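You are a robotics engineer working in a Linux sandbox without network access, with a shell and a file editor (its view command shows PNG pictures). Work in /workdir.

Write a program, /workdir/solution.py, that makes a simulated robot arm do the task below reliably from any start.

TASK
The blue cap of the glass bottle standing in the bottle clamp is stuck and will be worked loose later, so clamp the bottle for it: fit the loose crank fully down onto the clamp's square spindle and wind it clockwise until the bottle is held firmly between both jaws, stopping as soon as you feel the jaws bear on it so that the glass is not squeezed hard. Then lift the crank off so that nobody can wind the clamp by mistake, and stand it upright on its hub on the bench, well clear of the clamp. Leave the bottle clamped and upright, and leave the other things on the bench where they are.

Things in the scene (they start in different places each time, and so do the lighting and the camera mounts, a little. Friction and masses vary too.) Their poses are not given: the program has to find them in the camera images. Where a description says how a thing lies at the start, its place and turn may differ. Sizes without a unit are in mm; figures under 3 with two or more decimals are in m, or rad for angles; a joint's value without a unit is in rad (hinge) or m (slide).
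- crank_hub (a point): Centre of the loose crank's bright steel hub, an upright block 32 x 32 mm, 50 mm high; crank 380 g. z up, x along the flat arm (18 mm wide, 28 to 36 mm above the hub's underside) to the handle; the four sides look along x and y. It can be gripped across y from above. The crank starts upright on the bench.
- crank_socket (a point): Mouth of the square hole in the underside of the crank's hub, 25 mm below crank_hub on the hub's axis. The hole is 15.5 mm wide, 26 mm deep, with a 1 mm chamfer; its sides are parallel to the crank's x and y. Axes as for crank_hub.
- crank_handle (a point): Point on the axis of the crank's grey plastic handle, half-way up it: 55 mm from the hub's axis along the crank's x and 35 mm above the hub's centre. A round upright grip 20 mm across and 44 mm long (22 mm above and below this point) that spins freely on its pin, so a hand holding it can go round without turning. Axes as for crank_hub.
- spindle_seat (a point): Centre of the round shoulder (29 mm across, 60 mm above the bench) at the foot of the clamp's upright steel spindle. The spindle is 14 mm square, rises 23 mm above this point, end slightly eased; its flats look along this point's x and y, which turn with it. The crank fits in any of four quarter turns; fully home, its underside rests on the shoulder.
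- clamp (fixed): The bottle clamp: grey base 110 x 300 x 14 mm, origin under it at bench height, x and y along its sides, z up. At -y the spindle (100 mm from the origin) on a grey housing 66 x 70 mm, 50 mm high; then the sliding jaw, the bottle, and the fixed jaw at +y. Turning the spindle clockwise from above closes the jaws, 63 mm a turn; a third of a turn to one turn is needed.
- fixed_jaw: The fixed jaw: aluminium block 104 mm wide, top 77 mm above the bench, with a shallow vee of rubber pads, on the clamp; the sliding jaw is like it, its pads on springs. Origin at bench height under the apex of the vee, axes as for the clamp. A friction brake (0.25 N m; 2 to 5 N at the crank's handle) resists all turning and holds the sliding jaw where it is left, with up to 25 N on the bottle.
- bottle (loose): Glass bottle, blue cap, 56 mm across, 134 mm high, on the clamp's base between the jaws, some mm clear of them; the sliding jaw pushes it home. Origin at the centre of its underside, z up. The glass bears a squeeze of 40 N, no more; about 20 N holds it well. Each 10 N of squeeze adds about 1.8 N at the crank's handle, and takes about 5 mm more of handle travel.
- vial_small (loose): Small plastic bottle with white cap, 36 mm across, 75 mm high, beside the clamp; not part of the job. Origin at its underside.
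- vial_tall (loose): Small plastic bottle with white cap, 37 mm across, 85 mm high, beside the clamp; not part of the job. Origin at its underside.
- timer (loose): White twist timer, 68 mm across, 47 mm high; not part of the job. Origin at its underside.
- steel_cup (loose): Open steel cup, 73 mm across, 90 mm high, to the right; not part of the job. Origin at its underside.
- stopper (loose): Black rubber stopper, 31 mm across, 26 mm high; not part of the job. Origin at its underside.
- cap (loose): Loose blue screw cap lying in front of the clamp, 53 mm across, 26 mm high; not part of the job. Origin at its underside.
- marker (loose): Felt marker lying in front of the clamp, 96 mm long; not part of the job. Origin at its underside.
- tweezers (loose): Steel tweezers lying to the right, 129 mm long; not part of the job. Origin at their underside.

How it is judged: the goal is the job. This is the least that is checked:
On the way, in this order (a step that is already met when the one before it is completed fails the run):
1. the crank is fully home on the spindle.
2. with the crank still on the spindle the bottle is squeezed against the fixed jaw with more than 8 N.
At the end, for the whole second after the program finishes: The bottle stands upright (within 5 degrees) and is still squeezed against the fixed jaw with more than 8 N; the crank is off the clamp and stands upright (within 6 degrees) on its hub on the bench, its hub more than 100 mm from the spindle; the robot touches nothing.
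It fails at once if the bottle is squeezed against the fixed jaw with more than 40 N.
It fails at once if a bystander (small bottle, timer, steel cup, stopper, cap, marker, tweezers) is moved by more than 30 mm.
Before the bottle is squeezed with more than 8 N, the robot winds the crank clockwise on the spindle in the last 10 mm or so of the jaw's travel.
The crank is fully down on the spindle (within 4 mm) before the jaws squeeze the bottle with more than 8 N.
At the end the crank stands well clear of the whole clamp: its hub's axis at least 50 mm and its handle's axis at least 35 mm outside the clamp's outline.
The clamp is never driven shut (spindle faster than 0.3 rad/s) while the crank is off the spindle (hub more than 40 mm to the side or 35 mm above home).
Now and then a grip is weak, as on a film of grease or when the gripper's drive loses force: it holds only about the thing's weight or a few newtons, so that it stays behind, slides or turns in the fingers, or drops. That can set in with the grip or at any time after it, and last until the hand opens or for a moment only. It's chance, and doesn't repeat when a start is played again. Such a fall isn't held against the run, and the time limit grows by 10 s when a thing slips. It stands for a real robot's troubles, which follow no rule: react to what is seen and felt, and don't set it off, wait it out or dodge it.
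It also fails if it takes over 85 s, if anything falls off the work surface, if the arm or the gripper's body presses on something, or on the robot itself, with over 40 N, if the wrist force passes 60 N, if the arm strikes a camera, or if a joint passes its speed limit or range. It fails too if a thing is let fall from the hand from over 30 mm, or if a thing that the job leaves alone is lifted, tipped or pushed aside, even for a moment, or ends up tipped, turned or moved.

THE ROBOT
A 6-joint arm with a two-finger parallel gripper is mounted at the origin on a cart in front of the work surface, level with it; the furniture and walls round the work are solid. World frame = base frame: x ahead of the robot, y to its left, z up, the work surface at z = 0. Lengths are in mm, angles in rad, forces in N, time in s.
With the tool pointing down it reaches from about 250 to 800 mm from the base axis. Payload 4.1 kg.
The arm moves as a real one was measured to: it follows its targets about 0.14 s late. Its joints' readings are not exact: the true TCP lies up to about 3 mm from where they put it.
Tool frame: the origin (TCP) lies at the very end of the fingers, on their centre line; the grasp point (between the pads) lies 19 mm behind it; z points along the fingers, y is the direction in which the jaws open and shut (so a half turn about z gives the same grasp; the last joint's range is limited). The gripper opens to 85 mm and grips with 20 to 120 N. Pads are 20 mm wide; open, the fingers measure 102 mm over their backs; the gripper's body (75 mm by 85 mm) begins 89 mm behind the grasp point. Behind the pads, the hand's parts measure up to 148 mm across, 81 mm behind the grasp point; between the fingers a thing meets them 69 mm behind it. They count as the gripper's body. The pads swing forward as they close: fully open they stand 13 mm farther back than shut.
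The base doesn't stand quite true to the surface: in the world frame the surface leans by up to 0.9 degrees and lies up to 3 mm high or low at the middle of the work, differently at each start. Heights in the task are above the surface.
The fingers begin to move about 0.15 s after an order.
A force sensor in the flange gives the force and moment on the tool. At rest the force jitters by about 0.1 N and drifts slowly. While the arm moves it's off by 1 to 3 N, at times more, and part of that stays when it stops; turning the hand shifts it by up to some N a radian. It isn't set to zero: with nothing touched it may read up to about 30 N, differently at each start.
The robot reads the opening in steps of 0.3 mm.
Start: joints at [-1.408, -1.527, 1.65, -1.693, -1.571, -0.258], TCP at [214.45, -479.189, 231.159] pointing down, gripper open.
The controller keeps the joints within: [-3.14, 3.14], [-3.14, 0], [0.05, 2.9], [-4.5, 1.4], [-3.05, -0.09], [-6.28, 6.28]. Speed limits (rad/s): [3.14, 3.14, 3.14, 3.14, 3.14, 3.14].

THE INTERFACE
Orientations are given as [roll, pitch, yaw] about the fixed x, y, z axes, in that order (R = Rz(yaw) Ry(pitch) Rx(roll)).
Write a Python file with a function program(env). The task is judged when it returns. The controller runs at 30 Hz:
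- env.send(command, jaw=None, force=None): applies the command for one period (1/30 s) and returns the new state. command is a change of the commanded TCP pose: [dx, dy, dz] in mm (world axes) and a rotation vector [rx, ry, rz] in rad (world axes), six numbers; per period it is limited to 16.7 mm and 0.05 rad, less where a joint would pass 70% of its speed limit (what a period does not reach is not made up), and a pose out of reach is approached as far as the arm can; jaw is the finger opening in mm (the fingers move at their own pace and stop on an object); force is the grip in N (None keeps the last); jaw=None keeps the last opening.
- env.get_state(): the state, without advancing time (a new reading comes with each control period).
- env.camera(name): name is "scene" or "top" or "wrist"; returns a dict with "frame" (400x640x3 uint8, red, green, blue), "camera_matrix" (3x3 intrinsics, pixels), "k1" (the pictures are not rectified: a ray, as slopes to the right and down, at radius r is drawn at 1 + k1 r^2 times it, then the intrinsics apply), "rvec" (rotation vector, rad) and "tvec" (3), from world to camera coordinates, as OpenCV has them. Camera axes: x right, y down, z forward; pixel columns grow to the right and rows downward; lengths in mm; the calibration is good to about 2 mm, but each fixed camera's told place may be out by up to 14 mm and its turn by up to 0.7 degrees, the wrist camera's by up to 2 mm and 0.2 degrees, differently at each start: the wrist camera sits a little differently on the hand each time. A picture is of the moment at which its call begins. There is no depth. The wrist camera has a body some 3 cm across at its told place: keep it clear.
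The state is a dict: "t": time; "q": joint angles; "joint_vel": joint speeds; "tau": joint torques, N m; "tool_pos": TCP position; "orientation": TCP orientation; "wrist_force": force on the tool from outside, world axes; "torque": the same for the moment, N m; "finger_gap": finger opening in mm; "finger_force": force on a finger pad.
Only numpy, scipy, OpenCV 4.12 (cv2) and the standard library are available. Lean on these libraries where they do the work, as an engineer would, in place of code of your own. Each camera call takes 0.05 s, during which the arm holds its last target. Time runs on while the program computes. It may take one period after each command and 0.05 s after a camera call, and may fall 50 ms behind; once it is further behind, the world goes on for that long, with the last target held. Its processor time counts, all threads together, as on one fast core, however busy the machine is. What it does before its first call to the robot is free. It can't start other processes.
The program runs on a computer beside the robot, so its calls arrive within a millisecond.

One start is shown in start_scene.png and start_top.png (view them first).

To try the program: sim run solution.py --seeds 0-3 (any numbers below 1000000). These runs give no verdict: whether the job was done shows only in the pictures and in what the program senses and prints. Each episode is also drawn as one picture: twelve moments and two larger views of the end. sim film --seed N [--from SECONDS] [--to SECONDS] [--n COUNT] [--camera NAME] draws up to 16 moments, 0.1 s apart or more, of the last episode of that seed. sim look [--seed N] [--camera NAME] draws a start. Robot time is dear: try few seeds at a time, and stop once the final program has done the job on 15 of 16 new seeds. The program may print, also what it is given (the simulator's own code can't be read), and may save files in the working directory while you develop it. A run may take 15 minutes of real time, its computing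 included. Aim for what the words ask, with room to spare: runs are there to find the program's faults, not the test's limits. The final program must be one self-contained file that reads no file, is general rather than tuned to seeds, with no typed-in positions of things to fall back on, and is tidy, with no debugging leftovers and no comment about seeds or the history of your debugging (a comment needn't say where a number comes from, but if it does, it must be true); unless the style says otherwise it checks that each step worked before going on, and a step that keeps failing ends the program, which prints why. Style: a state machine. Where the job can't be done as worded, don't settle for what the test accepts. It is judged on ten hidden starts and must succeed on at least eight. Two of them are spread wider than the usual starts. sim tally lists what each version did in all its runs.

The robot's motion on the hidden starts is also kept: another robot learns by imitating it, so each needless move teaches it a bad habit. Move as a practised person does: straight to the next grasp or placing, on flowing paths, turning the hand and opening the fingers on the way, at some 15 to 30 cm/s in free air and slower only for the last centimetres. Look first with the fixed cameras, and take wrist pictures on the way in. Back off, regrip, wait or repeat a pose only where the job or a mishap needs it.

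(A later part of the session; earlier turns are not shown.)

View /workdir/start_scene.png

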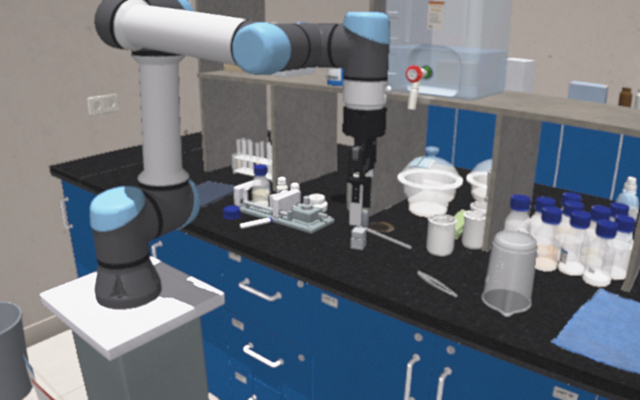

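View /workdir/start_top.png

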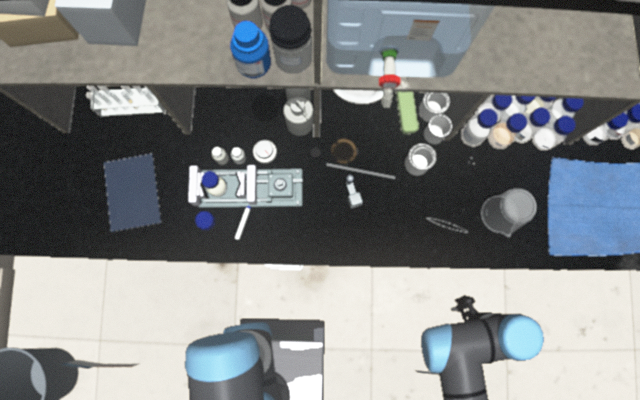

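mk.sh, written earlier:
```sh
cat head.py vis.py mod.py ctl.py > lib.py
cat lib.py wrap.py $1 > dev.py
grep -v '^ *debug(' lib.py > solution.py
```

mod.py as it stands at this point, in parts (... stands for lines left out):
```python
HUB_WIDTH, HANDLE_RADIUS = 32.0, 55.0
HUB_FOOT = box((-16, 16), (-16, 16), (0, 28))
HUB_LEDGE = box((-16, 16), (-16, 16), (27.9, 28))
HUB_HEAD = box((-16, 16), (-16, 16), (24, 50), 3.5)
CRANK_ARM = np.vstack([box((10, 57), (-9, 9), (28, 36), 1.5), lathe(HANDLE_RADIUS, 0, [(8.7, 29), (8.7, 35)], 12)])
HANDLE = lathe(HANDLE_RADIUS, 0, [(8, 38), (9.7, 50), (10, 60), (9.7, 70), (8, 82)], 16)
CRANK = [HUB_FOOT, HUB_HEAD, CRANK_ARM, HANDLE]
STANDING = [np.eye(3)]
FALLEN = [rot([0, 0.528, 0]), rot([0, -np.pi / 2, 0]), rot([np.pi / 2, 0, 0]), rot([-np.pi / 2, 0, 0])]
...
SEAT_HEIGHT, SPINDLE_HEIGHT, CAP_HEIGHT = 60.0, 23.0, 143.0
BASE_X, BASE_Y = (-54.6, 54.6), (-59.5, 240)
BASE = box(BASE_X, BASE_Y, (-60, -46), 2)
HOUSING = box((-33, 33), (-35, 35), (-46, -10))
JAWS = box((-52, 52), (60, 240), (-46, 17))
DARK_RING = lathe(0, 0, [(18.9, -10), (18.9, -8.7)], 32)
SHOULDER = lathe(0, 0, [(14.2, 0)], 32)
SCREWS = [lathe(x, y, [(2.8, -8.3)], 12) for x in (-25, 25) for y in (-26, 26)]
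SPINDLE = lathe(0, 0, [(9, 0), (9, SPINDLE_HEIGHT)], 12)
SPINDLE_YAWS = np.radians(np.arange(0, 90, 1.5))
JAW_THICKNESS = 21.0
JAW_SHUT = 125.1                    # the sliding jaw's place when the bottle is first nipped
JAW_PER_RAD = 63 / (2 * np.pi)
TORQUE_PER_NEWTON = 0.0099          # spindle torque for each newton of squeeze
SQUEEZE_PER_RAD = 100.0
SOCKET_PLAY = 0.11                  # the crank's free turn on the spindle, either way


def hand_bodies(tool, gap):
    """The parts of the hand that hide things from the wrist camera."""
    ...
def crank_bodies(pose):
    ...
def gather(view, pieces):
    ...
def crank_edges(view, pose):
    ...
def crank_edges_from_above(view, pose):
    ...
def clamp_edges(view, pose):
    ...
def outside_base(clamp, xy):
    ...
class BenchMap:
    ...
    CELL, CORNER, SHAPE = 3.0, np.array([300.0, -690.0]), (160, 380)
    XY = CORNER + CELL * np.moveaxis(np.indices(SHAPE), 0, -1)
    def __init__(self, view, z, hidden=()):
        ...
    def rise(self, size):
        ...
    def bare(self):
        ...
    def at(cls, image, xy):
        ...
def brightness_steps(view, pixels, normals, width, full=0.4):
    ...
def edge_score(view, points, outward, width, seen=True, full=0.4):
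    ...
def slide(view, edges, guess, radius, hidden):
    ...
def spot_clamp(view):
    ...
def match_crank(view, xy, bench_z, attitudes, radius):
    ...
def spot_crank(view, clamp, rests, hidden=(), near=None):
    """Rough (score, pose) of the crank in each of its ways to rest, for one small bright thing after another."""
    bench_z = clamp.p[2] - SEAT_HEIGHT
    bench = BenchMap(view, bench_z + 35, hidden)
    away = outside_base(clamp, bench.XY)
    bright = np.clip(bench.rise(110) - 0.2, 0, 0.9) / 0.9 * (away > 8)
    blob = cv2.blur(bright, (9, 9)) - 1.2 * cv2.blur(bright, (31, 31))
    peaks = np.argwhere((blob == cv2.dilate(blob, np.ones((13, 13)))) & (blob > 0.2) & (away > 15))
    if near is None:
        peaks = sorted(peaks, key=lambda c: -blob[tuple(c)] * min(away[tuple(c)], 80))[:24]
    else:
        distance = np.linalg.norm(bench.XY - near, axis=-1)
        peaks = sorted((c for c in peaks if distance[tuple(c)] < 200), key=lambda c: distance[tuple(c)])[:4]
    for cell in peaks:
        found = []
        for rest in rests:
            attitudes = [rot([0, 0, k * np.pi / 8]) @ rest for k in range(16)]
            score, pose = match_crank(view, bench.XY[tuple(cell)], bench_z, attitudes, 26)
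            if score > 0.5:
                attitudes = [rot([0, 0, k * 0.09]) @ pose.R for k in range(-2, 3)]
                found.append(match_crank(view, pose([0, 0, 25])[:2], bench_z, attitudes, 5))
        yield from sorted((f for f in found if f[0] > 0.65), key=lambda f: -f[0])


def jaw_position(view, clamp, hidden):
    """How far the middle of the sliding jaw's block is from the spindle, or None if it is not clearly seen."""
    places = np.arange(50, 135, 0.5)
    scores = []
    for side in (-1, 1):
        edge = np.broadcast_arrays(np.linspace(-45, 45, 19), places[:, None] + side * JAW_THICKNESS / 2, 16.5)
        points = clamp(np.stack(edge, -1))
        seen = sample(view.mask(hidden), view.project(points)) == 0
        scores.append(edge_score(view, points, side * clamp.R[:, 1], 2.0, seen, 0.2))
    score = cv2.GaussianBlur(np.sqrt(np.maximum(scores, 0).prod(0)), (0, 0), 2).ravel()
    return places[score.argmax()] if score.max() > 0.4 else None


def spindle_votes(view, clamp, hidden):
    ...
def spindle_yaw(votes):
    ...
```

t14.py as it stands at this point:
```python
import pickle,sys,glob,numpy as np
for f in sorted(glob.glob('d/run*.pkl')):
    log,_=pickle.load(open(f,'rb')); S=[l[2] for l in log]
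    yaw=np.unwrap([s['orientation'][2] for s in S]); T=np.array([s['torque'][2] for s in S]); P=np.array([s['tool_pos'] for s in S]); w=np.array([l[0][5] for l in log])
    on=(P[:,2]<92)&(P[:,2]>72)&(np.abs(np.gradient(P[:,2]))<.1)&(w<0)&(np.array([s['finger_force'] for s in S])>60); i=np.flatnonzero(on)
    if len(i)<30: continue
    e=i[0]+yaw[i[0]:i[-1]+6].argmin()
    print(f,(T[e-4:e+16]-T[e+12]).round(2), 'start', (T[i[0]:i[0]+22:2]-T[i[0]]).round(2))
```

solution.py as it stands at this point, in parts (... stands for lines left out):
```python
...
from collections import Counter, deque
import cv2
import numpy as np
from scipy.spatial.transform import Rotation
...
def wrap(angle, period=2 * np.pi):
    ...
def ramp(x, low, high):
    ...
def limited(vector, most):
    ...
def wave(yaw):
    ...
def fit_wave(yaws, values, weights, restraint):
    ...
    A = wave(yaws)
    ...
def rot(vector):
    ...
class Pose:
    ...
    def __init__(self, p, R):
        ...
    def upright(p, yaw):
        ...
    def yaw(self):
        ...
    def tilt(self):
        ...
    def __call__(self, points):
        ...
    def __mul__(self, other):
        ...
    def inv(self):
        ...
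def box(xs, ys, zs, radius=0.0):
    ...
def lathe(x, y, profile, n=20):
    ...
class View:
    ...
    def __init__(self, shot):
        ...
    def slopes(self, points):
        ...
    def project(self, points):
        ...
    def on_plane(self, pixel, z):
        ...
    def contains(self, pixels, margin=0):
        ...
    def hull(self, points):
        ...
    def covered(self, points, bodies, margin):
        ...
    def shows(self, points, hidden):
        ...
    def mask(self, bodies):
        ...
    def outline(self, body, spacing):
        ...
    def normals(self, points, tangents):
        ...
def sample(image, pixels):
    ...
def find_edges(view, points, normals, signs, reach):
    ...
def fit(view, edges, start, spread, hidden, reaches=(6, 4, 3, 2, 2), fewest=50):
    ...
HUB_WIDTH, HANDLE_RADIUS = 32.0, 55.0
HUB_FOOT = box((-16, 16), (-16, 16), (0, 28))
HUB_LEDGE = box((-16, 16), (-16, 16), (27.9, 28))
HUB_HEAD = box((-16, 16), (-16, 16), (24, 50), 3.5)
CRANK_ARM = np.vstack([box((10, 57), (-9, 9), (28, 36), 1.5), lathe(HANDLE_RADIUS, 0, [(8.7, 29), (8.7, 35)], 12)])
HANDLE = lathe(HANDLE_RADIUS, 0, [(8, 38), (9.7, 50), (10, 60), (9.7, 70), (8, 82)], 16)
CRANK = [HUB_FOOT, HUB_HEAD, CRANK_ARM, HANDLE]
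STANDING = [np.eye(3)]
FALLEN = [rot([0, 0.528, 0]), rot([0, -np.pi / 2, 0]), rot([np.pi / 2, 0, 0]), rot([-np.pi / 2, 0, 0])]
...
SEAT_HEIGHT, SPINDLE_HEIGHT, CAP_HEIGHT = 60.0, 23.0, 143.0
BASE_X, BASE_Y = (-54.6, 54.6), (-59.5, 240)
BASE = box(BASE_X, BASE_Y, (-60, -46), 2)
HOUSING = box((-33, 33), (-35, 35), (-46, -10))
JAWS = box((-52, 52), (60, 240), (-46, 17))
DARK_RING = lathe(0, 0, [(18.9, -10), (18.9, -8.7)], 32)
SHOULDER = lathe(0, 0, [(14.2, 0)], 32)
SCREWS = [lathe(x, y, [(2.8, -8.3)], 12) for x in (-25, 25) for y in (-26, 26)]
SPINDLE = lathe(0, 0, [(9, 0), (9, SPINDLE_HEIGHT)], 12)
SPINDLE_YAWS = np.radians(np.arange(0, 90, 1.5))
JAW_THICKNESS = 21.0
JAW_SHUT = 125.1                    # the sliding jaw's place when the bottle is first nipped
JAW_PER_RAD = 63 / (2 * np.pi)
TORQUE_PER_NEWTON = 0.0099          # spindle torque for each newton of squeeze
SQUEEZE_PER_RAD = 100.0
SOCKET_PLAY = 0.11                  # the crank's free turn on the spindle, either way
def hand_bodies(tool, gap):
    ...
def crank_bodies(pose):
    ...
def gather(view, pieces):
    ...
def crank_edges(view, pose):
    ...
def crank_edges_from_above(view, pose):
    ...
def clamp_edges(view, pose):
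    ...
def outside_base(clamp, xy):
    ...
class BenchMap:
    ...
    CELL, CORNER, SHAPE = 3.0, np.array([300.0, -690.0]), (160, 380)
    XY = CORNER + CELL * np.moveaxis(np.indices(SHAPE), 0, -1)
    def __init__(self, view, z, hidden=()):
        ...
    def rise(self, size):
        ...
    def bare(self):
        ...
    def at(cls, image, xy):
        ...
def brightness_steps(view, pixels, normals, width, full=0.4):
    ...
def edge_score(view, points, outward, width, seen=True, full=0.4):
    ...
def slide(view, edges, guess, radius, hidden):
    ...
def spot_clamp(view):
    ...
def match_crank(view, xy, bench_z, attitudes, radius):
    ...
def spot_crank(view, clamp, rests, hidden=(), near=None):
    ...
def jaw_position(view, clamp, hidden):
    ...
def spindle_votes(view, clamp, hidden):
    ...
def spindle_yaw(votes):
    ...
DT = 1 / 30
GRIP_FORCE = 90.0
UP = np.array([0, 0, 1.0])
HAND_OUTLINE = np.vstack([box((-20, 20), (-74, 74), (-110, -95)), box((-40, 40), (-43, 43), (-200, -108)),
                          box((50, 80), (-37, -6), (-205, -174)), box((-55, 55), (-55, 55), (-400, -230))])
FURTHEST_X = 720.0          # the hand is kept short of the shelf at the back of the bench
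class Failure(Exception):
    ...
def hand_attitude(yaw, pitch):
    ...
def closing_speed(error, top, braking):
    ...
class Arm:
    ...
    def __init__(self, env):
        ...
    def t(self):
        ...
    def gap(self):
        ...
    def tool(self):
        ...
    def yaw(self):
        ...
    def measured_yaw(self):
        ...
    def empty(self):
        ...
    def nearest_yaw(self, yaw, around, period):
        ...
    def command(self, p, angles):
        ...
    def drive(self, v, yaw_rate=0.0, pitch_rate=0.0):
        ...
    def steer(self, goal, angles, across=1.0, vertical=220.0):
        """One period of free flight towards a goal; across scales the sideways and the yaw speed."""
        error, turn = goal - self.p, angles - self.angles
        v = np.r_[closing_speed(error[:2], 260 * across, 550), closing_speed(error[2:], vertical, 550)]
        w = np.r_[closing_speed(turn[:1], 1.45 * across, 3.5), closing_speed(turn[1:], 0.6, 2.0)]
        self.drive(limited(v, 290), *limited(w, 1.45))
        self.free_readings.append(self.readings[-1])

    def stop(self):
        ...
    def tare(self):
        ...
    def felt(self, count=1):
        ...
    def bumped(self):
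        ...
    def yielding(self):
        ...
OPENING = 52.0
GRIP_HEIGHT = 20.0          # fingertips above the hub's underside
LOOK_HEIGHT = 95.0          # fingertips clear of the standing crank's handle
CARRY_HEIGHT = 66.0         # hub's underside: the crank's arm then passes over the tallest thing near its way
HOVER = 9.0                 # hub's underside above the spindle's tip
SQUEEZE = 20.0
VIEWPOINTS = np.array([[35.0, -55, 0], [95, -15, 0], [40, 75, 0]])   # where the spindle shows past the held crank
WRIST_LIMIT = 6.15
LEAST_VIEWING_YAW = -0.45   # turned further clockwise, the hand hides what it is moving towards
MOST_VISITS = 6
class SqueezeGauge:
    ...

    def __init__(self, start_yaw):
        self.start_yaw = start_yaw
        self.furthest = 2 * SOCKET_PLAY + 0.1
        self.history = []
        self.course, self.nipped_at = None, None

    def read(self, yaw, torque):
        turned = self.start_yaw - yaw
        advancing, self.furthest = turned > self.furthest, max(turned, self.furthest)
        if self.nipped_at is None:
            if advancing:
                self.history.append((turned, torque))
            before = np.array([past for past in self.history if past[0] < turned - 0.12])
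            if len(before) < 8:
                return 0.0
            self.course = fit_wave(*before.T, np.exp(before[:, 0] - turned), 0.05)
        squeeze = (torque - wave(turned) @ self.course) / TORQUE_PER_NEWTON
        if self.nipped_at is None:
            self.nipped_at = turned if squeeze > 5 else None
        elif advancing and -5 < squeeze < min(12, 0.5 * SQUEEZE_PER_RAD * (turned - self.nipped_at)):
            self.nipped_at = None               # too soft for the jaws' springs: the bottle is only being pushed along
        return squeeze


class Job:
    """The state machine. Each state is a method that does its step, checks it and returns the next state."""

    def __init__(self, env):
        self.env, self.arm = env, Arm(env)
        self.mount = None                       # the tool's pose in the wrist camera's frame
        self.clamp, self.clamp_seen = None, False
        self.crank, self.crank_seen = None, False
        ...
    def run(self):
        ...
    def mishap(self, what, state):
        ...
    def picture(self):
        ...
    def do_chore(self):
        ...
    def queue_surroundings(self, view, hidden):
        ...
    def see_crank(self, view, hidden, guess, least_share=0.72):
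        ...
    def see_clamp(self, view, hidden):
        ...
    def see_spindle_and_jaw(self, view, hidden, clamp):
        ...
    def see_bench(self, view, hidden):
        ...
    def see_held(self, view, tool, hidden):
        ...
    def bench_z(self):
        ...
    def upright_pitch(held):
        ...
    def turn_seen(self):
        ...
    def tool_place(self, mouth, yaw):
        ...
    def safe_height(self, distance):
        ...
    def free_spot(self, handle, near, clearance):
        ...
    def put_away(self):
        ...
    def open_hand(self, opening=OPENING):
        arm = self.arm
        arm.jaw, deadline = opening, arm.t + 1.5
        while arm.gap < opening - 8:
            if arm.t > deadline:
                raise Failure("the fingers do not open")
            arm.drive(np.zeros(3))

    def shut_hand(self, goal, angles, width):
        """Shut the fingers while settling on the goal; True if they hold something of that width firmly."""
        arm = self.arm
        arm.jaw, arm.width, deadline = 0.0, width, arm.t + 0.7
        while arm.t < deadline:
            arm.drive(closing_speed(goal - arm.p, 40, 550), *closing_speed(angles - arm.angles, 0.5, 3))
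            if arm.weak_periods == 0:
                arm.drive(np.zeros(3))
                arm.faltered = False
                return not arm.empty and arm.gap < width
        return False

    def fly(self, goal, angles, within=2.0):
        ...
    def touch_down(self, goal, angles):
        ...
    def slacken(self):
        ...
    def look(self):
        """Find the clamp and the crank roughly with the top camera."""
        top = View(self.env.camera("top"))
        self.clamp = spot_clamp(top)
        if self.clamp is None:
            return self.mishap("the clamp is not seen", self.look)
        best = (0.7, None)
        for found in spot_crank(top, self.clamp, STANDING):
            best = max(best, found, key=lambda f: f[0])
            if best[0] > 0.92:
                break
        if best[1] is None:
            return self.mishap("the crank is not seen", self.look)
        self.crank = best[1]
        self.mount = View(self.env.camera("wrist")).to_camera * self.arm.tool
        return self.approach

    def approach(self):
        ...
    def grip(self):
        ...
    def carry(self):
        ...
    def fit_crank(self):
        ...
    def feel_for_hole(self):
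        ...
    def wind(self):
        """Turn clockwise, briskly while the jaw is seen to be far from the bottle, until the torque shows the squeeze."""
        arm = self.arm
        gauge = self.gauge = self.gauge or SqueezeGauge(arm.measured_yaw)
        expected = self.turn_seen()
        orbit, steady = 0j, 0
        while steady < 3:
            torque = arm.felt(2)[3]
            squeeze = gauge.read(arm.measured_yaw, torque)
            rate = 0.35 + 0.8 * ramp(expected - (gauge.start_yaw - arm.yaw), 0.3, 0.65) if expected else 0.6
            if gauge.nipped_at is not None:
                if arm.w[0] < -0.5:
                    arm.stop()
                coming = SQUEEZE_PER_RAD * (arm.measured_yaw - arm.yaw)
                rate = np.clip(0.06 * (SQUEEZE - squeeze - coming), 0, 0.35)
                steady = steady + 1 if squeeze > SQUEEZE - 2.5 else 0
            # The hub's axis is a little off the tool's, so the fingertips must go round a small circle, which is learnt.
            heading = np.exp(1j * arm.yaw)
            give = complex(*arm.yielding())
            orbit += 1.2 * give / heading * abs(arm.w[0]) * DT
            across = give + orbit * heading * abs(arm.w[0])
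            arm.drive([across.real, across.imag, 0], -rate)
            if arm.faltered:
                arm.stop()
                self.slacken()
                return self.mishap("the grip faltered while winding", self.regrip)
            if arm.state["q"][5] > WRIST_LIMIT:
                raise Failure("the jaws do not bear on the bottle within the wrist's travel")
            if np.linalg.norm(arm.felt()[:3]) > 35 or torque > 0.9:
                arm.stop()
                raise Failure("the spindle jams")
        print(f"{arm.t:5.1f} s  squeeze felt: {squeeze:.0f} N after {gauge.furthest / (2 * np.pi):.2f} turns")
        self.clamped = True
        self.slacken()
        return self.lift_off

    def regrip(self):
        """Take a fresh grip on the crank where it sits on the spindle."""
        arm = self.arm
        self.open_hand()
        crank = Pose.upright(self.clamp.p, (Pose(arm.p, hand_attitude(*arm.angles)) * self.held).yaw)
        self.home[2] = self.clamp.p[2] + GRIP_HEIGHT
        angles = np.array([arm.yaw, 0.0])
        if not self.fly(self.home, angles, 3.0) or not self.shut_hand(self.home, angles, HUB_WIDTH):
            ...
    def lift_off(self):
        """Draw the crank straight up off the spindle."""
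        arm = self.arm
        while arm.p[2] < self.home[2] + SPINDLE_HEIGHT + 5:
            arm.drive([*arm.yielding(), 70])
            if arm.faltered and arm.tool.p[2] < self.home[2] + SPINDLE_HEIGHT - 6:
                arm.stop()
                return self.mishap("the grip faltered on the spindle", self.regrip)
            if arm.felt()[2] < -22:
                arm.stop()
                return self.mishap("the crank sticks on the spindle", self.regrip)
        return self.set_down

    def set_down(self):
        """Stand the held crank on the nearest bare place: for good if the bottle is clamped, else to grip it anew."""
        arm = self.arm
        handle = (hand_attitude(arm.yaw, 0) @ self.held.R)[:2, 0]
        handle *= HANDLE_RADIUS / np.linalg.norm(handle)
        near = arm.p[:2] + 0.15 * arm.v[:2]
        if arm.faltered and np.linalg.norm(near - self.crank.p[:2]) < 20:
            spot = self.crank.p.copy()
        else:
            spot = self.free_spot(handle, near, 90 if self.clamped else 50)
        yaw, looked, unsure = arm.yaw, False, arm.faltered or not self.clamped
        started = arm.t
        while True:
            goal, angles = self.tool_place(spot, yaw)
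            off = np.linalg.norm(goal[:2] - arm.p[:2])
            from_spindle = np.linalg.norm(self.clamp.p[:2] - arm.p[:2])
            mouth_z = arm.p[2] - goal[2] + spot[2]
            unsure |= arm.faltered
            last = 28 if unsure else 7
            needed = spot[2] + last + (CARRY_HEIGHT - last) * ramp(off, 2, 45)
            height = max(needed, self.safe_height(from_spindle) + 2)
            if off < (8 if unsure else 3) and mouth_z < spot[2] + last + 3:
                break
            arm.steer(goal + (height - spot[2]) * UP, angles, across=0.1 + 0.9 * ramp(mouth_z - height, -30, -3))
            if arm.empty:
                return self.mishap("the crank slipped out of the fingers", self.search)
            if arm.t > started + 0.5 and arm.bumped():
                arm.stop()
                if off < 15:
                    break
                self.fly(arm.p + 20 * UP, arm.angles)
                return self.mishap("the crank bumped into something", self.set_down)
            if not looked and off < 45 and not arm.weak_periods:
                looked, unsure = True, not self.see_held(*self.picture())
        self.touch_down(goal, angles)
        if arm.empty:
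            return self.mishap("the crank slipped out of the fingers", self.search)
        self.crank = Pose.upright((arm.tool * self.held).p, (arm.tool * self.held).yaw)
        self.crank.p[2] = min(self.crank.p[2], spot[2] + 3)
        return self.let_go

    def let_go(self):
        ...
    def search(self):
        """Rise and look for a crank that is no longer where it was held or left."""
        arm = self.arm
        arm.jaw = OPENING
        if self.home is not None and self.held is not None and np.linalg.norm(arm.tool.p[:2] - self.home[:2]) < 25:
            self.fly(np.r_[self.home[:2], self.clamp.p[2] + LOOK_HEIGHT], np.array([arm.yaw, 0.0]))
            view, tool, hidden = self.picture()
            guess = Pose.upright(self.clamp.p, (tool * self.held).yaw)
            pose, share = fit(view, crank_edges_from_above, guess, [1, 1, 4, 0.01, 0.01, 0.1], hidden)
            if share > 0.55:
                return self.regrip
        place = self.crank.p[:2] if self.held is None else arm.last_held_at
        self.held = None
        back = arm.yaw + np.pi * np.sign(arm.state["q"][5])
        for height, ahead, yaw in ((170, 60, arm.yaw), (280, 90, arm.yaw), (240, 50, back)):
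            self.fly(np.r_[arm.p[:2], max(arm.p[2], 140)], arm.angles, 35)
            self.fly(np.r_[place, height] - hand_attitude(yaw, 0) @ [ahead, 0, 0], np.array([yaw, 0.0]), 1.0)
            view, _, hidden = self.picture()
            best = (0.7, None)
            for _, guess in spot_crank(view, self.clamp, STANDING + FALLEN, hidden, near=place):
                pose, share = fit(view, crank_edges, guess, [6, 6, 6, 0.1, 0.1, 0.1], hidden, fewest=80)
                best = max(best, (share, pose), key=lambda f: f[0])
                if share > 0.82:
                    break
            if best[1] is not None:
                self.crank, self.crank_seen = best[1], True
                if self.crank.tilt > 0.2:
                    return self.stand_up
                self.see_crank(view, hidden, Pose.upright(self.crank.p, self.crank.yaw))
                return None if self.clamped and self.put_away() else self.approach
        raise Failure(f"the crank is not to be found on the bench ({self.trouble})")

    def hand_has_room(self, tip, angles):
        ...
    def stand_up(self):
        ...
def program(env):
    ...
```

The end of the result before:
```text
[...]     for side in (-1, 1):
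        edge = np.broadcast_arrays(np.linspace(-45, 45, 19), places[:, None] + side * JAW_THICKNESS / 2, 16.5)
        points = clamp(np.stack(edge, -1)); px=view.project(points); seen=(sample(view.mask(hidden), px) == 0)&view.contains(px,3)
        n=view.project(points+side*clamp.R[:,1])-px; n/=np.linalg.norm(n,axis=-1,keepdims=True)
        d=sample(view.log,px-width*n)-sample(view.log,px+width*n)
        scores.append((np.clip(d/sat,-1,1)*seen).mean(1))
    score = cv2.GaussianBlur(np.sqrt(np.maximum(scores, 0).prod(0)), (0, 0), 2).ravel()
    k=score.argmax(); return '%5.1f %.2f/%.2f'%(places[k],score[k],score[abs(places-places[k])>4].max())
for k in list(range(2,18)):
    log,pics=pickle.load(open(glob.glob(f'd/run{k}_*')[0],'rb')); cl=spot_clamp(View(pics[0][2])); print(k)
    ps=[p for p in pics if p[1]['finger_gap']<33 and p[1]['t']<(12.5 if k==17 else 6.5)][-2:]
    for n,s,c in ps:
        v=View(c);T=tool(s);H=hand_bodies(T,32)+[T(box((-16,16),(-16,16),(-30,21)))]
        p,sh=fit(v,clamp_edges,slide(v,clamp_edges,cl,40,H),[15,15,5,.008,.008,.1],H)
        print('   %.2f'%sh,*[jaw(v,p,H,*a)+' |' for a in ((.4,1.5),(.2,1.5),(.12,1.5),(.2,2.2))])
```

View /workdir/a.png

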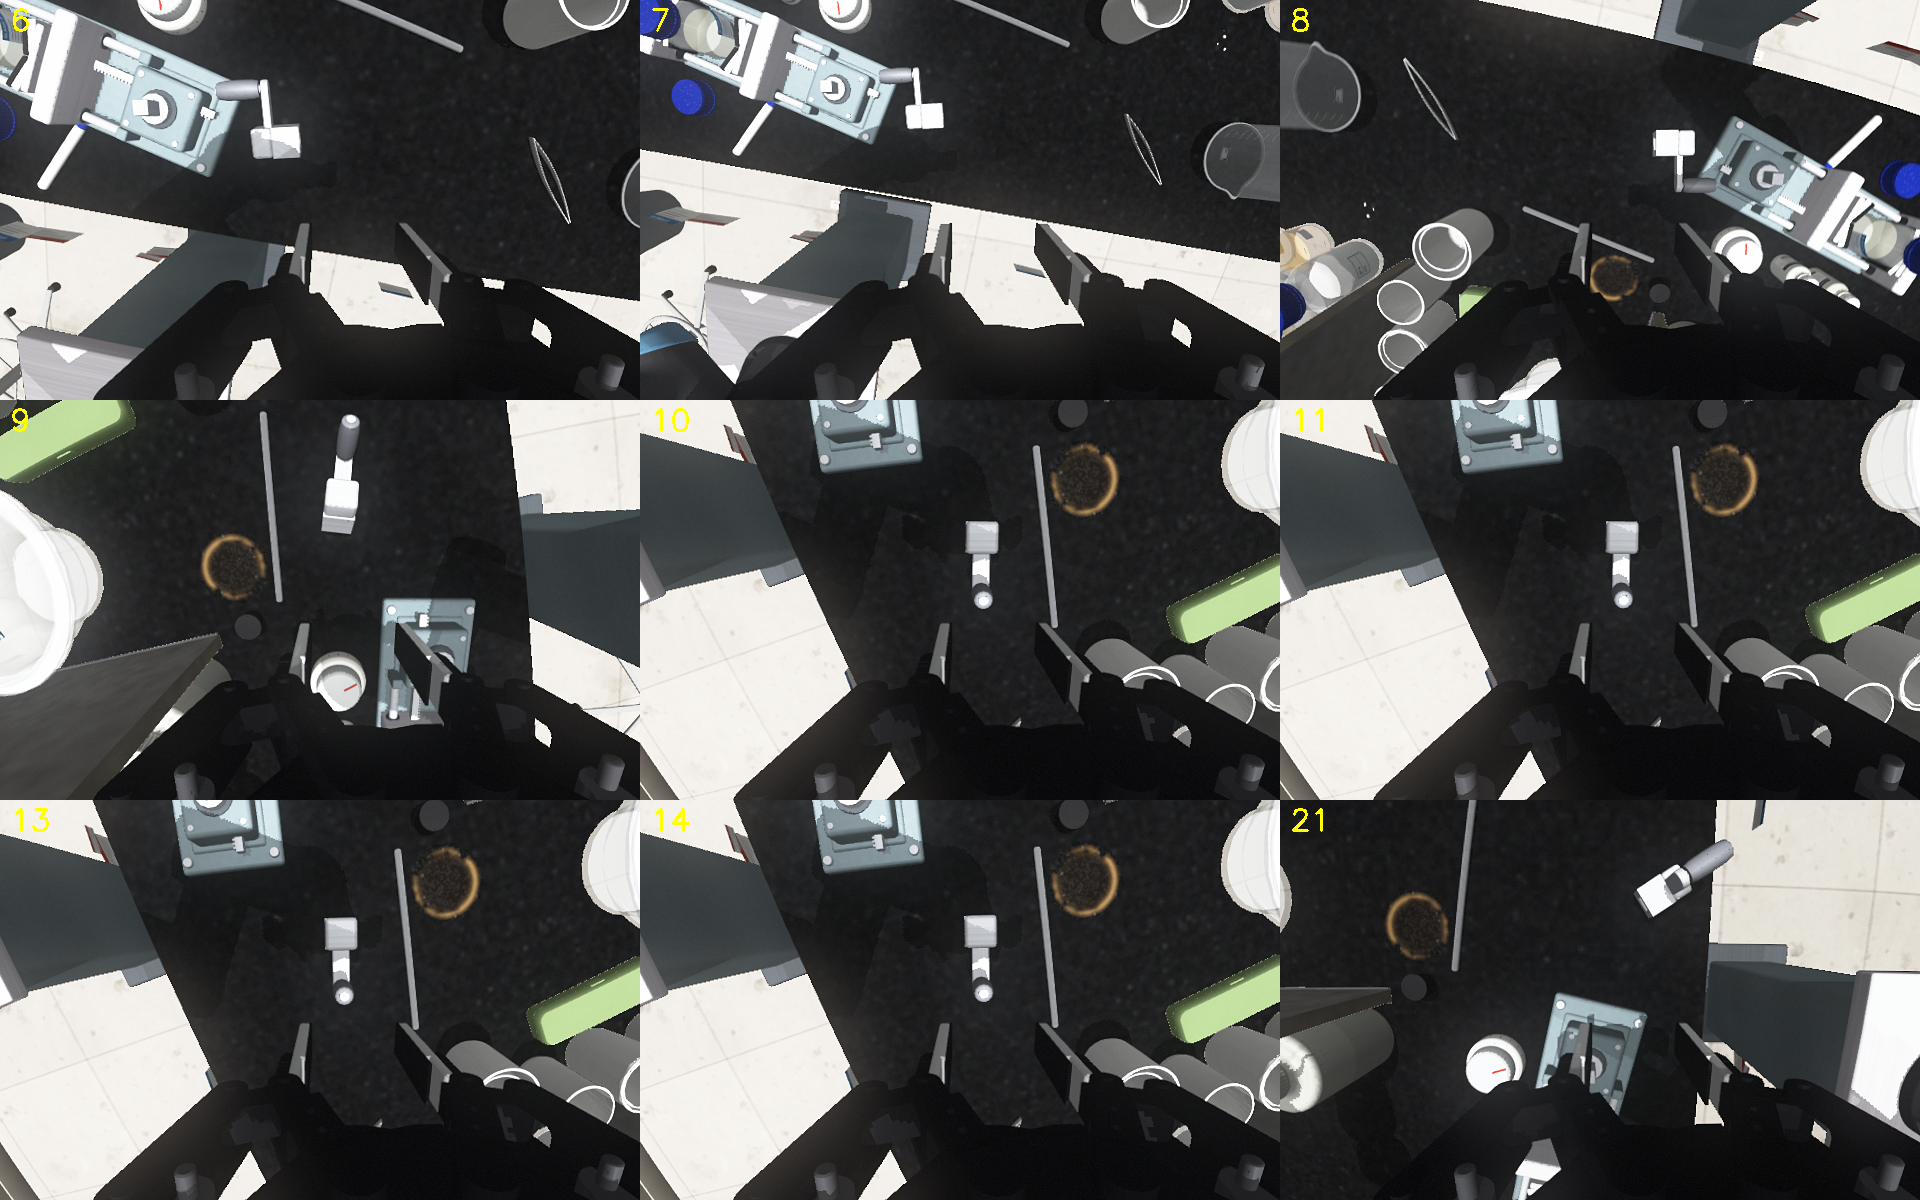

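```bash
cd /workdir && cat > t15.py <<'E'
from lib import *
import lib,pickle,time
def tool(s): return Pose(s['tool_pos'],Rotation.from_euler('xyz',s['orientation']).as_matrix())
log,pics=pickle.load(open('d/run24_5338.pkl','rb')); cl=spot_clamp(View(pics[0][2]))
n,s,c=pics[19]; v=View(c);T=tool(s);H=hand_bodies(T,32)+[T(box((-16,16),(-16,16),(-30,21)))]
cl,sh=fit(v,clamp_edges,slide(v,clamp_edges,cl,40,H),[15,15,5,.008,.008,.1],H); print(cl.p,sh)
_m=lib.match_crank
def m(*a):
    r=_m(*a); print('     m',a[1].round(),len(a[3]),round(r[0],2)); return r
import sys
if len(sys.argv)>1: lib.match_crank=m
for i,near in ((6,(507,-245)),(7,(507,-245)),(8,(507,-245)),(9,(570,-220)),(21,(468,-195)),(22,(468,-195)),(23,(468,-195))):
    n,s,c=pics[i]; v=View(c);T=tool(s);H=hand_bodies(T,52); print(i); t=time.time()
    for sc,g in spot_crank(v,cl,STANDING+FALLEN,H,near=np.array(near)):
        p,sh=fit(v,crank_edges,g,[6,6,6,.1,.1,.1],H,fewest=80)
        print('  ',round(sc,2),p.p.round(),p.R[2].round(2),round(sh,2))
    print('  t',round(time.time()-t,2))
E
python3 t15.py 1
```

```text
[498.22577839 -61.69579275  64.97334541] 0.6090225563909775
6
     m [ 489. -189.] 16 0.71
     m [ 487. -172.] 5 0.74
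     m [ 489. -189.] 16 0.71
     m [ 490. -175.] 5 0.73
     m [ 489. -189.] 16 0.73
     m [ 489. -177.] 5 0.75
     m [ 489. -189.] 16 0.66
     m [ 488. -180.] 5 0.69
     m [ 489. -189.] 16 0.66
     m [ 488. -179.] 5 0.68
   0.75 [ 482. -155.   19.] [ 1.   -0.01 -0.02] 0.45
   0.74 [ 488. -173.    4.] [0. 0. 1.] 0.33
   0.73 [ 485. -165.   16.] [-0.54 -0.02  0.84] 0.42
   0.69 [ 471. -158.   21.] [-0.04  1.   -0.01] 0.15
   0.68 [ 482. -153.   19.] [-0.01 -1.   -0.08] 0.33
     m [ 534. -153.] 16 0.43
     m [ 534. -153.] 16 0.47
     m [ 534. -153.] 16 0.42
     m [ 534. -153.] 16 0.41
     m [ 534. -153.] 16 0.43
     m [ 618. -276.] 16 0.52
     m [ 628. -293.] 5 0.39
     m [ 618. -276.] 16 0.52
     m [ 635. -279.] 5 0.48
     m [ 618. -276.] 16 0.44
     m [ 618. -276.] 16 0.48
     m [ 618. -276.] 16 0.55
     m [ 628. -291.] 5 0.41
     m [ 621. -276.] 16 0.53
     m [ 631. -292.] 5 0.39
     m [ 621. -276.] 16 0.55
     m [ 636. -280.] 5 0.49
     m [ 621. -276.] 16 0.46
     m [ 621. -276.] 16 0.48
     m [ 621. -276.] 16 0.57
     m [ 629. -292.] 5 0.43
  t 1.65
7
     m [ 483. -171.] 16 0.73
     m [ 487. -172.] 5 0.73
     m [ 483. -171.] 16 0.72
     m [ 488. -174.] 5 0.74
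     m [ 483. -171.] 16 0.75
     m [ 487. -177.] 5 0.78
     m [ 483. -171.] 16 0.66
     m [ 487. -179.] 5 0.69
     m [ 483. -171.] 16 0.69
     m [ 488. -177.] 5 0.71
   0.78 [ 482. -154.   21.] [ 1.    0.01 -0.02] 0.55
   0.74 [ 485. -165.   12.] [-0.55  0.03  0.84] 0.44
   0.73 [ 491. -172.    5.] [-0.    0.04  1.  ] 0.19
   0.71 [ 482. -153.   20.] [-0.02 -1.   -0.05] 0.37
   0.69 [ 474. -154.   19.] [-0.05  1.   -0.08] 0.23
     m [ 534. -153.] 16 0.4
     m [ 534. -153.] 16 0.45
     m [ 534. -153.] 16 0.38
     m [ 534. -153.] 16 0.38
     m [ 534. -153.] 16 0.41
     m [ 612. -330.] 16 0.47
     m [ 612. -330.] 16 0.42
     m [ 612. -330.] 16 0.33
     m [ 612. -330.] 16 0.47
     m [ 612. -330.] 16 0.38
     m [ 615. -330.] 16 0.47
     m [ 615. -330.] 16 0.44
     m [ 615. -330.] 16 0.33
     m [ 615. -330.] 16 0.46
     m [ 615. -330.] 16 0.41
  t 1.28
8
     m [ 492. -192.] 16 0.77
     m [ 490. -175.] 5 0.8
     m [ 492. -192.] 16 0.74
     m [ 489. -177.] 5 0.75
     m [ 492. -192.] 16 0.78
     m [ 490. -179.] 5 0.8
     m [ 492. -192.] 16 0.69
     m [ 489. -181.] 5 0.72
     m [ 492. -192.] 16 0.71
     m [ 492. -183.] 5 0.76
   0.8 [ 486. -155.   20.] [ 1.   -0.04 -0.03] 0.56
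   0.8 [ 492. -183.    7.] [0.16 0.04 0.99] 0.4
   0.76 [ 498. -204.   23.] [ 0.07 -0.98  0.21] 0.73
   0.75 [ 488. -164.   13.] [-0.6   0.05  0.8 ] 0.41
   0.72 [ 475. -158.   20.] [ 0.03  1.   -0.04] 0.23
     m [ 537. -153.] 16 0.4
     m [ 537. -153.] 16 0.48
     m [ 537. -153.] 16 0.41
     m [ 537. -153.] 16 0.41
     m [ 537. -153.] 16 0.44
     m [ 624. -297.] 16 0.49
     m [ 624. -297.] 16 0.47
     m [ 624. -297.] 16 0.42
     m [ 624. -297.] 16 0.45
     m [ 624. -297.] 16 0.4
     m [ 627. -297.] 16 0.49
     m [ 627. -297.] 16 0.47
     m [ 627. -297.] 16 0.42
     m [ 627. -297.] 16 0.45
     m [ 627. -297.] 16 0.4
  t 1.5
9
     m [ 573. -234.] 16 0.82
     m [ 574. -237.] 5 0.82
     m [ 573. -234.] 16 0.94
     m [ 572. -244.] 5 0.94
     m [ 573. -234.] 16 0.84
     m [ 571. -244.] 5 0.86
     m [ 573. -234.] 16 0.66
     m [ 570. -244.] 5 0.66
     m [ 573. -234.] 16 0.62
     m [ 566. -233.] 5 0.62
   0.94 [ 574. -232.    5.] [-0.52 -0.    0.85] 1.0
   0.86 [ 578. -220.   24.] [1.   0.02 0.04] 0.63
   0.82 [ 574. -233.    3.] [-0.22 -0.02  0.98] 0.7
   0.66 [ 562. -266.   22.] [0.   1.   0.04] 0.36
     m [ 654. -207.] 16 0.4
     m [ 654. -207.] 16 0.42
     m [ 654. -207.] 16 0.35
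     m [ 654. -207.] 16 0.36
     m [ 654. -207.] 16 0.44
     m [ 549. -309.] 16 0.58
     m [ 544. -320.] 5 0.45
     m [ 549. -309.] 16 0.59
     m [ 557. -284.] 5 0.61
     m [ 549. -309.] 16 0.52
     m [ 552. -322.] 5 0.49
     m [ 549. -309.] 16 0.58
     m [ 555. -322.] 5 0.5
     m [ 549. -309.] 16 0.55
     m [ 534. -317.] 5 0.46
     m [ 624. -327.] 16 0.39
     m [ 624. -327.] 16 0.39
     m [ 624. -327.] 16 0.37
     m [ 624. -327.] 16 0.39
     m [ 624. -327.] 16 0.39
  t 1.57
21
     m [ 435. -237.] 16 0.69
     m [ 423. -246.] 5 0.71
     m [ 435. -237.] 16 0.69
     m [ 425. -245.] 5 0.69
     m [ 435. -237.] 16 0.7
     m [ 427. -243.] 5 0.71
     m [ 435. -237.] 16 0.64
     m [ 426. -242.] 5 0.65
     m [ 435. -237.] 16 0.62
     m [ 426. -243.] 5 0.63
   0.71 [ 407. -256.   20.] [ 1.    0.01 -0.02] 0.44
   0.71 [ 429. -240.    7.] [0.12 0.03 0.99] 0.32
   0.69 [ 413. -251.    6.] [-0.58 -0.01  0.81] 0.38
   0.65 [ 406. -257.   21.] [-0.02  1.   -0.05] 0.31
     m [ 363. -315.] 16 0.34
     m [ 363. -315.] 16 0.44
     m [ 363. -315.] 16 0.35
     m [ 363. -315.] 16 0.43
     m [ 363. -315.] 16 0.39
     m [606. -90.] 16 0.69
     m [614. -62.] 5 0.68
     m [606. -90.] 16 0.72
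     m [616. -61.] 5 0.73
     m [606. -90.] 16 0.68
     m [620. -61.] 5 0.8
     m [606. -90.] 16 0.69
     m [609. -61.] 5 0.74
     m [606. -90.] 16 0.67
     m [606. -61.] 5 0.71
   0.8 [645. -53.  20.] [ 1.   -0.01 -0.  ] 0.21
   0.74 [591. -47.  21.] [-0.02  1.    0.01] 0.22
   0.73 [608. -71.  13.] [-0.48 -0.03  0.88] 0.25
   0.71 [621. -79.  22.] [-0.01 -1.    0.  ] 0.28
   0.68 [619. -63.   5.] [-0.1  0.   1. ] 0.28
     m [ 642. -201.] 16 0.36
     m [ 642. -201.] 16 0.41
     m [ 642. -201.] 16 0.34
     m [ 642. -201.] 16 0.45
     m [ 642. -201.] 16 0.41
  t 1.72
22
     m [ 435. -234.] 16 0.69
     m [ 423. -243.] 5 0.71
     m [ 435. -234.] 16 0.67
     m [ 423. -244.] 5 0.67
     m [ 435. -234.] 16 0.7
     m [ 426. -242.] 5 0.72
     m [ 435. -234.] 16 0.65
     m [ 426. -242.] 5 0.65
     m [ 435. -234.] 16 0.62
     m [ 424. -242.] 5 0.63
   0.72 [ 406. -254.   20.] [ 1.    0.02 -0.02] 0.59
   0.71 [ 429. -241.    6.] [ 0.12 -0.03  0.99] 0.28
   0.67 [ 414. -249.   13.] [-0.56 -0.06  0.83] 0.42
   0.65 [ 405. -254.   19.] [-0.04  1.   -0.06] 0.44
     m [ 366. -123.] 16 0.44
     m [ 366. -123.] 16 0.36
     m [ 366. -123.] 16 0.34
     m [ 366. -123.] 16 0.43
     m [ 366. -123.] 16 0.34
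     m [ 363. -123.] 16 0.44
     m [ 363. -123.] 16 0.37
     m [ 363. -123.] 16 0.34
     m [ 363. -123.] 16 0.43
     m [ 363. -123.] 16 0.34
     m [ 648. -198.] 16 0.39
     m [ 648. -198.] 16 0.42
     m [ 648. -198.] 16 0.35
     m [ 648. -198.] 16 0.45
     m [ 648. -198.] 16 0.41
  t 1.26
23
     m [ 432. -240.] 16 0.66
     m [ 436. -235.] 5 0.7
     m [ 432. -240.] 16 0.64
     m [ 420. -248.] 5 0.64
     m [ 432. -240.] 16 0.69
     m [ 423. -246.] 5 0.69
     m [ 432. -240.] 16 0.61
     m [ 424. -246.] 5 0.62
     m [ 432. -240.] 16 0.66
     m [ 426. -236.] 5 0.66
   0.7 [ 439. -241.    6.] [0.02 0.14 0.99] 0.46
   0.69 [ 403. -258.   20.] [ 1.    0.07 -0.  ] 0.42
   0.66 [ 408. -216.   20.] [ 0.07 -1.   -0.02] 0.22
     m [ 357. -135.] 16 0.46
     m [ 357. -135.] 16 0.49
     m [ 357. -135.] 16 0.45
     m [ 357. -135.] 16 0.45
     m [ 357. -135.] 16 0.45
     m [360. -60.] 16 0.79
     m [351. -36.] 5 0.8
     m [360. -60.] 16 0.76
     m [341. -39.] 5 0.81
     m [360. -60.] 16 0.71
     m [340. -33.] 5 0.71
     m [360. -60.] 16 0.74
     m [349. -41.] 5 0.73
     m [360. -60.] 16 0.62
     m [339. -33.] 5 0.67
   0.81 [354. -37.  14.] [-0.5   0.01  0.87] 0.2
   0.8 [349. -34.   4.] [0.07 0.04 1.  ] 0.32
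   0.73 [349. -73.  22.] [ 0.01  1.   -0.  ] 0.41
   0.71 [365. -29.  22.] [ 1.    0.03 -0.02] 0.22
   0.67 [365. -27.  22.] [ 0.03 -1.   -0.02] 0.3
     m [ 642. -201.] 16 0.39
     m [ 642. -201.] 16 0.44
     m [ 642. -201.] 16 0.37
     m [ 642. -201.] 16 0.45
     m [ 642. -201.] 16 0.45
  t 1.29
```

```bash
cd /workdir && cp mod.py mod_old.txt && cp ctl.py ctl_old.txt && python3 - <<'E'
s=open('mod.py').read()
old=s[s.index("    for cell in peaks:\n        found = []"):s.index("def jaw_position")]
new='''    for cell in peaks:
        found = []
        for rest in rests:
            for quarter in np.arange(16).reshape(-1 if len(rests) == 1 else 4, 16 if len(rests) == 1 else 4):
                attitudes = [rot([0, 0, k * np.pi / 8]) @ rest for k in quarter]
                found.append(match_crank(view, bench.XY[tuple(cell)], bench_z, attitudes, 26))
        for score, pose in sorted((f for f in found if f[0] > 0.55), key=lambda f: -f[0])[:12]:
            attitudes = [rot([0, 0, k * 0.09]) @ pose.R for k in range(-2, 3)]
            yield match_crank(view, pose([0, 0, 25])[:2], bench_z, attitudes, 5)


'''
open('mod.py','w').write(s.replace(old,new))
E
sh mk.sh; sed -i 's/\[6,6,6,.1,.1,.1\],H,fewest=80/[6,6,6,.1,.1,.1],H+[cl(BASE)],fewest=80/; s/        print(.  .,round(sc/        if sh>.5: print("  ",round(sc/' t15.py; python3 t15.py
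```

```text
[498.22577839 -61.69579275  64.97334541] 0.6090225563909775
6
  t 2.02
7
   0.78 [ 482. -154.   21.] [ 1.    0.01 -0.02] 0.55
  t 1.73
8
   0.8 [ 486. -155.   20.] [ 1.   -0.04 -0.03] 0.56
   0.76 [ 498. -204.   24.] [ 0.06 -0.98  0.2 ] 0.85
  t 1.64
9
   0.94 [ 574. -232.    5.] [-0.52 -0.    0.85] 1.0
   0.86 [ 578. -220.   24.] [1.   0.02 0.04] 0.63
   0.82 [ 574. -233.    3.] [-0.22 -0.02  0.98] 0.7
   0.81 [ 578. -220.   24.] [1.   0.02 0.04] 0.62
   0.76 [ 574. -233.    2.] [-0.19 -0.02  0.98] 0.65
  t 2.31
21
  t 2.34
22
   0.72 [ 406. -254.   20.] [ 1.    0.02 -0.02] 0.59
  t 1.73
23
  t 2.24
```

```bash
cd /workdir && cp mod_old.txt mod.py && python3 - <<'E'
s=open('ctl.py').read()
def rep(a,b):
    global s
    assert s.count(a)==1,(s.count(a),a)
    s=s.replace(a,b)
rep('''        self.free_readings.append(self.readings[-1])
''','''        if abs(self.angles[1]) < 0.12:
            self.free_readings.append(self.readings[-1])
''')
old=s[s.index("    def read(self, yaw, torque):"):s.index("class Job:")]
rep(old,'''    def read(self, yaw, torque):
        turned = self.start_yaw - yaw
        advancing, self.furthest = turned > self.furthest, max(turned, self.furthest)
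        before = np.array([past for past in self.history if past[0] < turned - 0.12])
        if self.nipped_at is None and len(before) >= 8:
            self.course = fit_wave(*before.T, np.exp(before[:, 0] - turned), 0.05)
        squeeze = 0.0 if self.course is None else (torque - wave(turned) @ self.course) / TORQUE_PER_NEWTON
        if self.nipped_at is None:
            self.nipped_at = turned if squeeze > 5 else None
            if advancing and -10 < squeeze < 5:     # far below the course, the crank is only loose in its play
                self.history.append((turned, torque))
        elif advancing and -5 < squeeze < min(12, 0.5 * SQUEEZE_PER_RAD * (turned - self.nipped_at)):
            self.nipped_at = None                   # too soft for the jaws' springs: the bottle is only pushed along
        return squeeze

    def restart(self, slack_torque):
        """Forget the course and go on from the torque felt with the crank loose in its play."""
        self.history, self.course, self.nipped_at = [], np.array([slack_torque + BRAKE_TORQUE, 0, 0]), None


''')
rep('''        print(f"{arm.t:5.1f} s  squeeze felt: {squeeze:.0f} N after {gauge.furthest / (2 * np.pi):.2f} turns")
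        debug('wound', gauge.furthest, expected, gauge.nipped_at, gauge.course, self.jaw_places)
        self.clamped = True
        self.slacken()
        return self.lift_off
''','''        self.slacken()
        slack = arm.felt(2)[3]
        released = (torque - slack - BRAKE_TORQUE) / TORQUE_PER_NEWTON
        debug('wound', gauge.furthest, expected, gauge.nipped_at, gauge.course, self.jaw_places)
        if released < 11:
            gauge.restart(slack)
            return self.mishap("the torque let off is too small for a clamped bottle", self.wind)
        print(f"{arm.t:5.1f} s  squeeze felt: {squeeze:.0f} N winding, {released:.0f} N letting off, "
              f"after {gauge.furthest / (2 * np.pi):.2f} turns")
        self.clamped = True
        return self.lift_off
''')
rep('''        arm = self.arm
        self.open_hand()
        crank = Pose.upright(''','''        arm = self.arm
        if arm.p[2] > self.home[2] + 10 and arm.jaw == 0:
            self.fly(np.r_[self.home[:2], arm.p[2]], arm.angles, 0.5)
            self.touch_down(self.home + 7 * UP, arm.angles)
        self.open_hand()
        crank = Pose.upright(''')
rep('''            if arm.faltered and arm.tool.p[2] < self.home[2] + SPINDLE_HEIGHT - 6:
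''','''            if arm.faltered:
''')
rep('''            arm.steer(goal + (height - spot[2]) * UP, angles, across=0.1 + 0.9 * ramp(mouth_z - height, -30, -3))
''','''            arm.steer(goal + (height - spot[2]) * UP, angles, across=0.1 + 0.9 * ramp(mouth_z - height, -30, -3))
            if self.clamped and arm.faltered and np.linalg.norm(arm.tool.p[:2] - self.home[:2]) < 2:
                arm.stop()
                return self.mishap("the grip faltered just above the spindle", self.regrip)
''')
rep('''        if self.home is not None and self.held is not None and np.linalg.norm(arm.tool.p[:2] - self.home[:2]) < 25:
            self.fly(np.r_[self.home[:2], self.clamp.p[2] + LOOK_HEIGHT], np.array([arm.yaw, 0.0]))
''','''        if self.home is not None and self.held is not None and np.linalg.norm(arm.last_held_at - self.home[:2]) < 50:
            self.fly(np.r_[arm.p[:2], self.clamp.p[2] + LOOK_HEIGHT], arm.angles, 10)
            self.fly(np.r_[self.home[:2], self.clamp.p[2] + LOOK_HEIGHT], np.array([arm.yaw, 0.0]))
''')
rep('''            best = (0.7, None)
            for _, guess in spot_crank(view, self.clamp, STANDING + FALLEN, hidden, near=place):
                pose, share = fit(view, crank_edges, guess, [6, 6, 6, 0.1, 0.1, 0.1], hidden, fewest=80)
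                debug('search', _, pose.p, pose.R[2], share)
''','''            best, behind = (0.7, None), hidden + [self.clamp(BASE)]
            for _, guess in spot_crank(view, self.clamp, STANDING + FALLEN, hidden, near=place):
                pose, share = fit(view, crank_edges, guess, [6, 6, 6, 0.1, 0.1, 0.1], behind, fewest=80)
                debug('search', _, pose.p, pose.R[2], share)
''')
open('ctl.py','w').write(s)
s=open('mod.py').read()
rep("TORQUE_PER_NEWTON =","BRAKE_TORQUE = 0.25\nTORQUE_PER_NEWTON =")
open('mod.py','w').write(s)
E
cat > t16.py <<'E'
# replay the gauge on logged winding
from lib import *
import pickle,sys,glob
class E:
    def __init__(s,st): s.s=st
    def get_state(s): return s.s
for f in sorted(glob.glob('d/run*.pkl'),key=lambda f:int(f[5:].split('_')[0])):
    log,_=pickle.load(open(f,'rb')); S=[l[2] for l in log]
    yaw=np.unwrap([s['orientation'][2] for s in S]); P=np.array([s['tool_pos'] for s in S]); w=np.array([l[0][5] for l in log]); ff=np.array([s['finger_force'] for s in S])
    on=(P[:,2]<92)&(P[:,2]>72)&(np.abs(np.gradient(P[:,2]))<.1)&(w<-1e-3)&(ff>60)&(np.array([s['finger_gap'] for s in S])>25); I=np.flatnonzero(on)
    if len(I)<20: continue
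    I=I[I>=I[np.flatnonzero(I[8:]-I[:-8]==8)[0]]]
    ih=np.flatnonzero(P[:I[0],2]>P[I[0],2]+30)[-1]
    a=Arm(E(S[0])); out=[]; g=SqueezeGauge(yaw[I[0]]); e=I[0]+yaw[I[0]:I[-1]+6].argmin()
    for i,s in enumerate(S[:e+9]):
        a.state=s; a.readings.append(np.r_[s['wrist_force'],-a.tool.R[:,2]@s['torque'],yaw[i]])
        if i<ih and abs(s['orientation'][1])<.12 and (ff[i]<1 or P[i,2]>50): a.free_readings.append(a.readings[-1])
        if i==ih: a.tare()
        if I[0]<=i<=e-1 and ff[i]>60:
            tq=a.felt(2)[3]; q=g.read(yaw[i],tq)
            if g.nipped_at is not None: out.append((round(yaw[I[0]]-yaw[i],2),round(q)))
    print(f,'end',round(q),'released',round((tq-a.felt(2)[3]-.25)/.0099),out[:1],len(out),out[-1:])
E
sh mk.sh; python3 t16.py
```

```text
d/run1_20289.pkl end 18 released -27 [(np.float64(3.71), 6)] 12 [(np.float64(3.85), 18)]
d/run2_838.pkl end 22 released 21 [(np.float64(3.62), 6)] 19 [(np.float64(3.77), 22)]
d/run3_4492.pkl end 15 released 15 [(np.float64(3.75), 7)] 13 [(np.float64(3.84), 15)]
d/run4_17758.pkl end 23 released 25 [(np.float64(3.68), 6)] 21 [(np.float64(3.85), 23)]
d/run5_2817.pkl end 1 released 1 [] 0 []
d/run6_1690.pkl end 6 released 6 [(np.float64(2.79), 5)] 5 [(np.float64(2.8), 6)]
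d/run7_929.pkl end 19 released 20 [(np.float64(4.56), 5)] 18 [(np.float64(4.71), 19)]
d/run8_10309.pkl end 18 released 19 [(np.float64(3.15), 5)] 20 [(np.float64(3.32), 18)]
d/run9_9242.pkl end 20 released 21 [(np.float64(3.51), 5)] 22 [(np.float64(3.68), 20)]
d/run10_12262.pkl end 1 released 3 [] 0 []
d/run11_1842.pkl end 19 released 19 [(np.float64(2.8), 5)] 18 [(np.float64(2.94), 19)]
d/run12_2491.pkl end 21 released 22 [(np.float64(5.07), 5)] 19 [(np.float64(5.22), 21)]
d/run13_12073.pkl end 19 released 20 [(np.float64(4.35), 5)] 16 [(np.float64(4.48), 19)]
d/run14_4100.pkl end 19 released 19 [(np.float64(4.19), 6)] 20 [(np.float64(4.34), 19)]
d/run15_7737.pkl end 19 released 20 [(np.float64(5.04), 5)] 19 [(np.float64(5.2), 19)]
d/run16_3307.pkl end 18 released 19 [(np.float64(3.69), 6)] 18 [(np.float64(3.84), 18)]
d/run20_7475.pkl end 19 released 20 [(np.float64(4.96), 5)] 20 [(np.float64(5.11), 19)]
d/run21_7306.pkl end 20 released 22 [(np.float64(4.97), 6)] 18 [(np.float64(5.1), 20)]
d/run22_7922.pkl end 19 released 20 [(np.float64(5.06), 6)] 20 [(np.float64(5.22), 19)]
d/run23_4043.pkl end -1 released -1 [] 0 []
d/run24_5338.pkl end 18 released 19 [(np.float64(3.38), 6)] 15 [(np.float64(3.5), 18)]
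d/run25_7843.pkl end 19 released 22 [(np.float64(4.3), 6)] 40 [(np.float64(4.49), 19)]
d/run26_5560.pkl end 19 released 20 [(np.float64(3.11), 6)] 28 [(np.float64(3.24), 19)]
```

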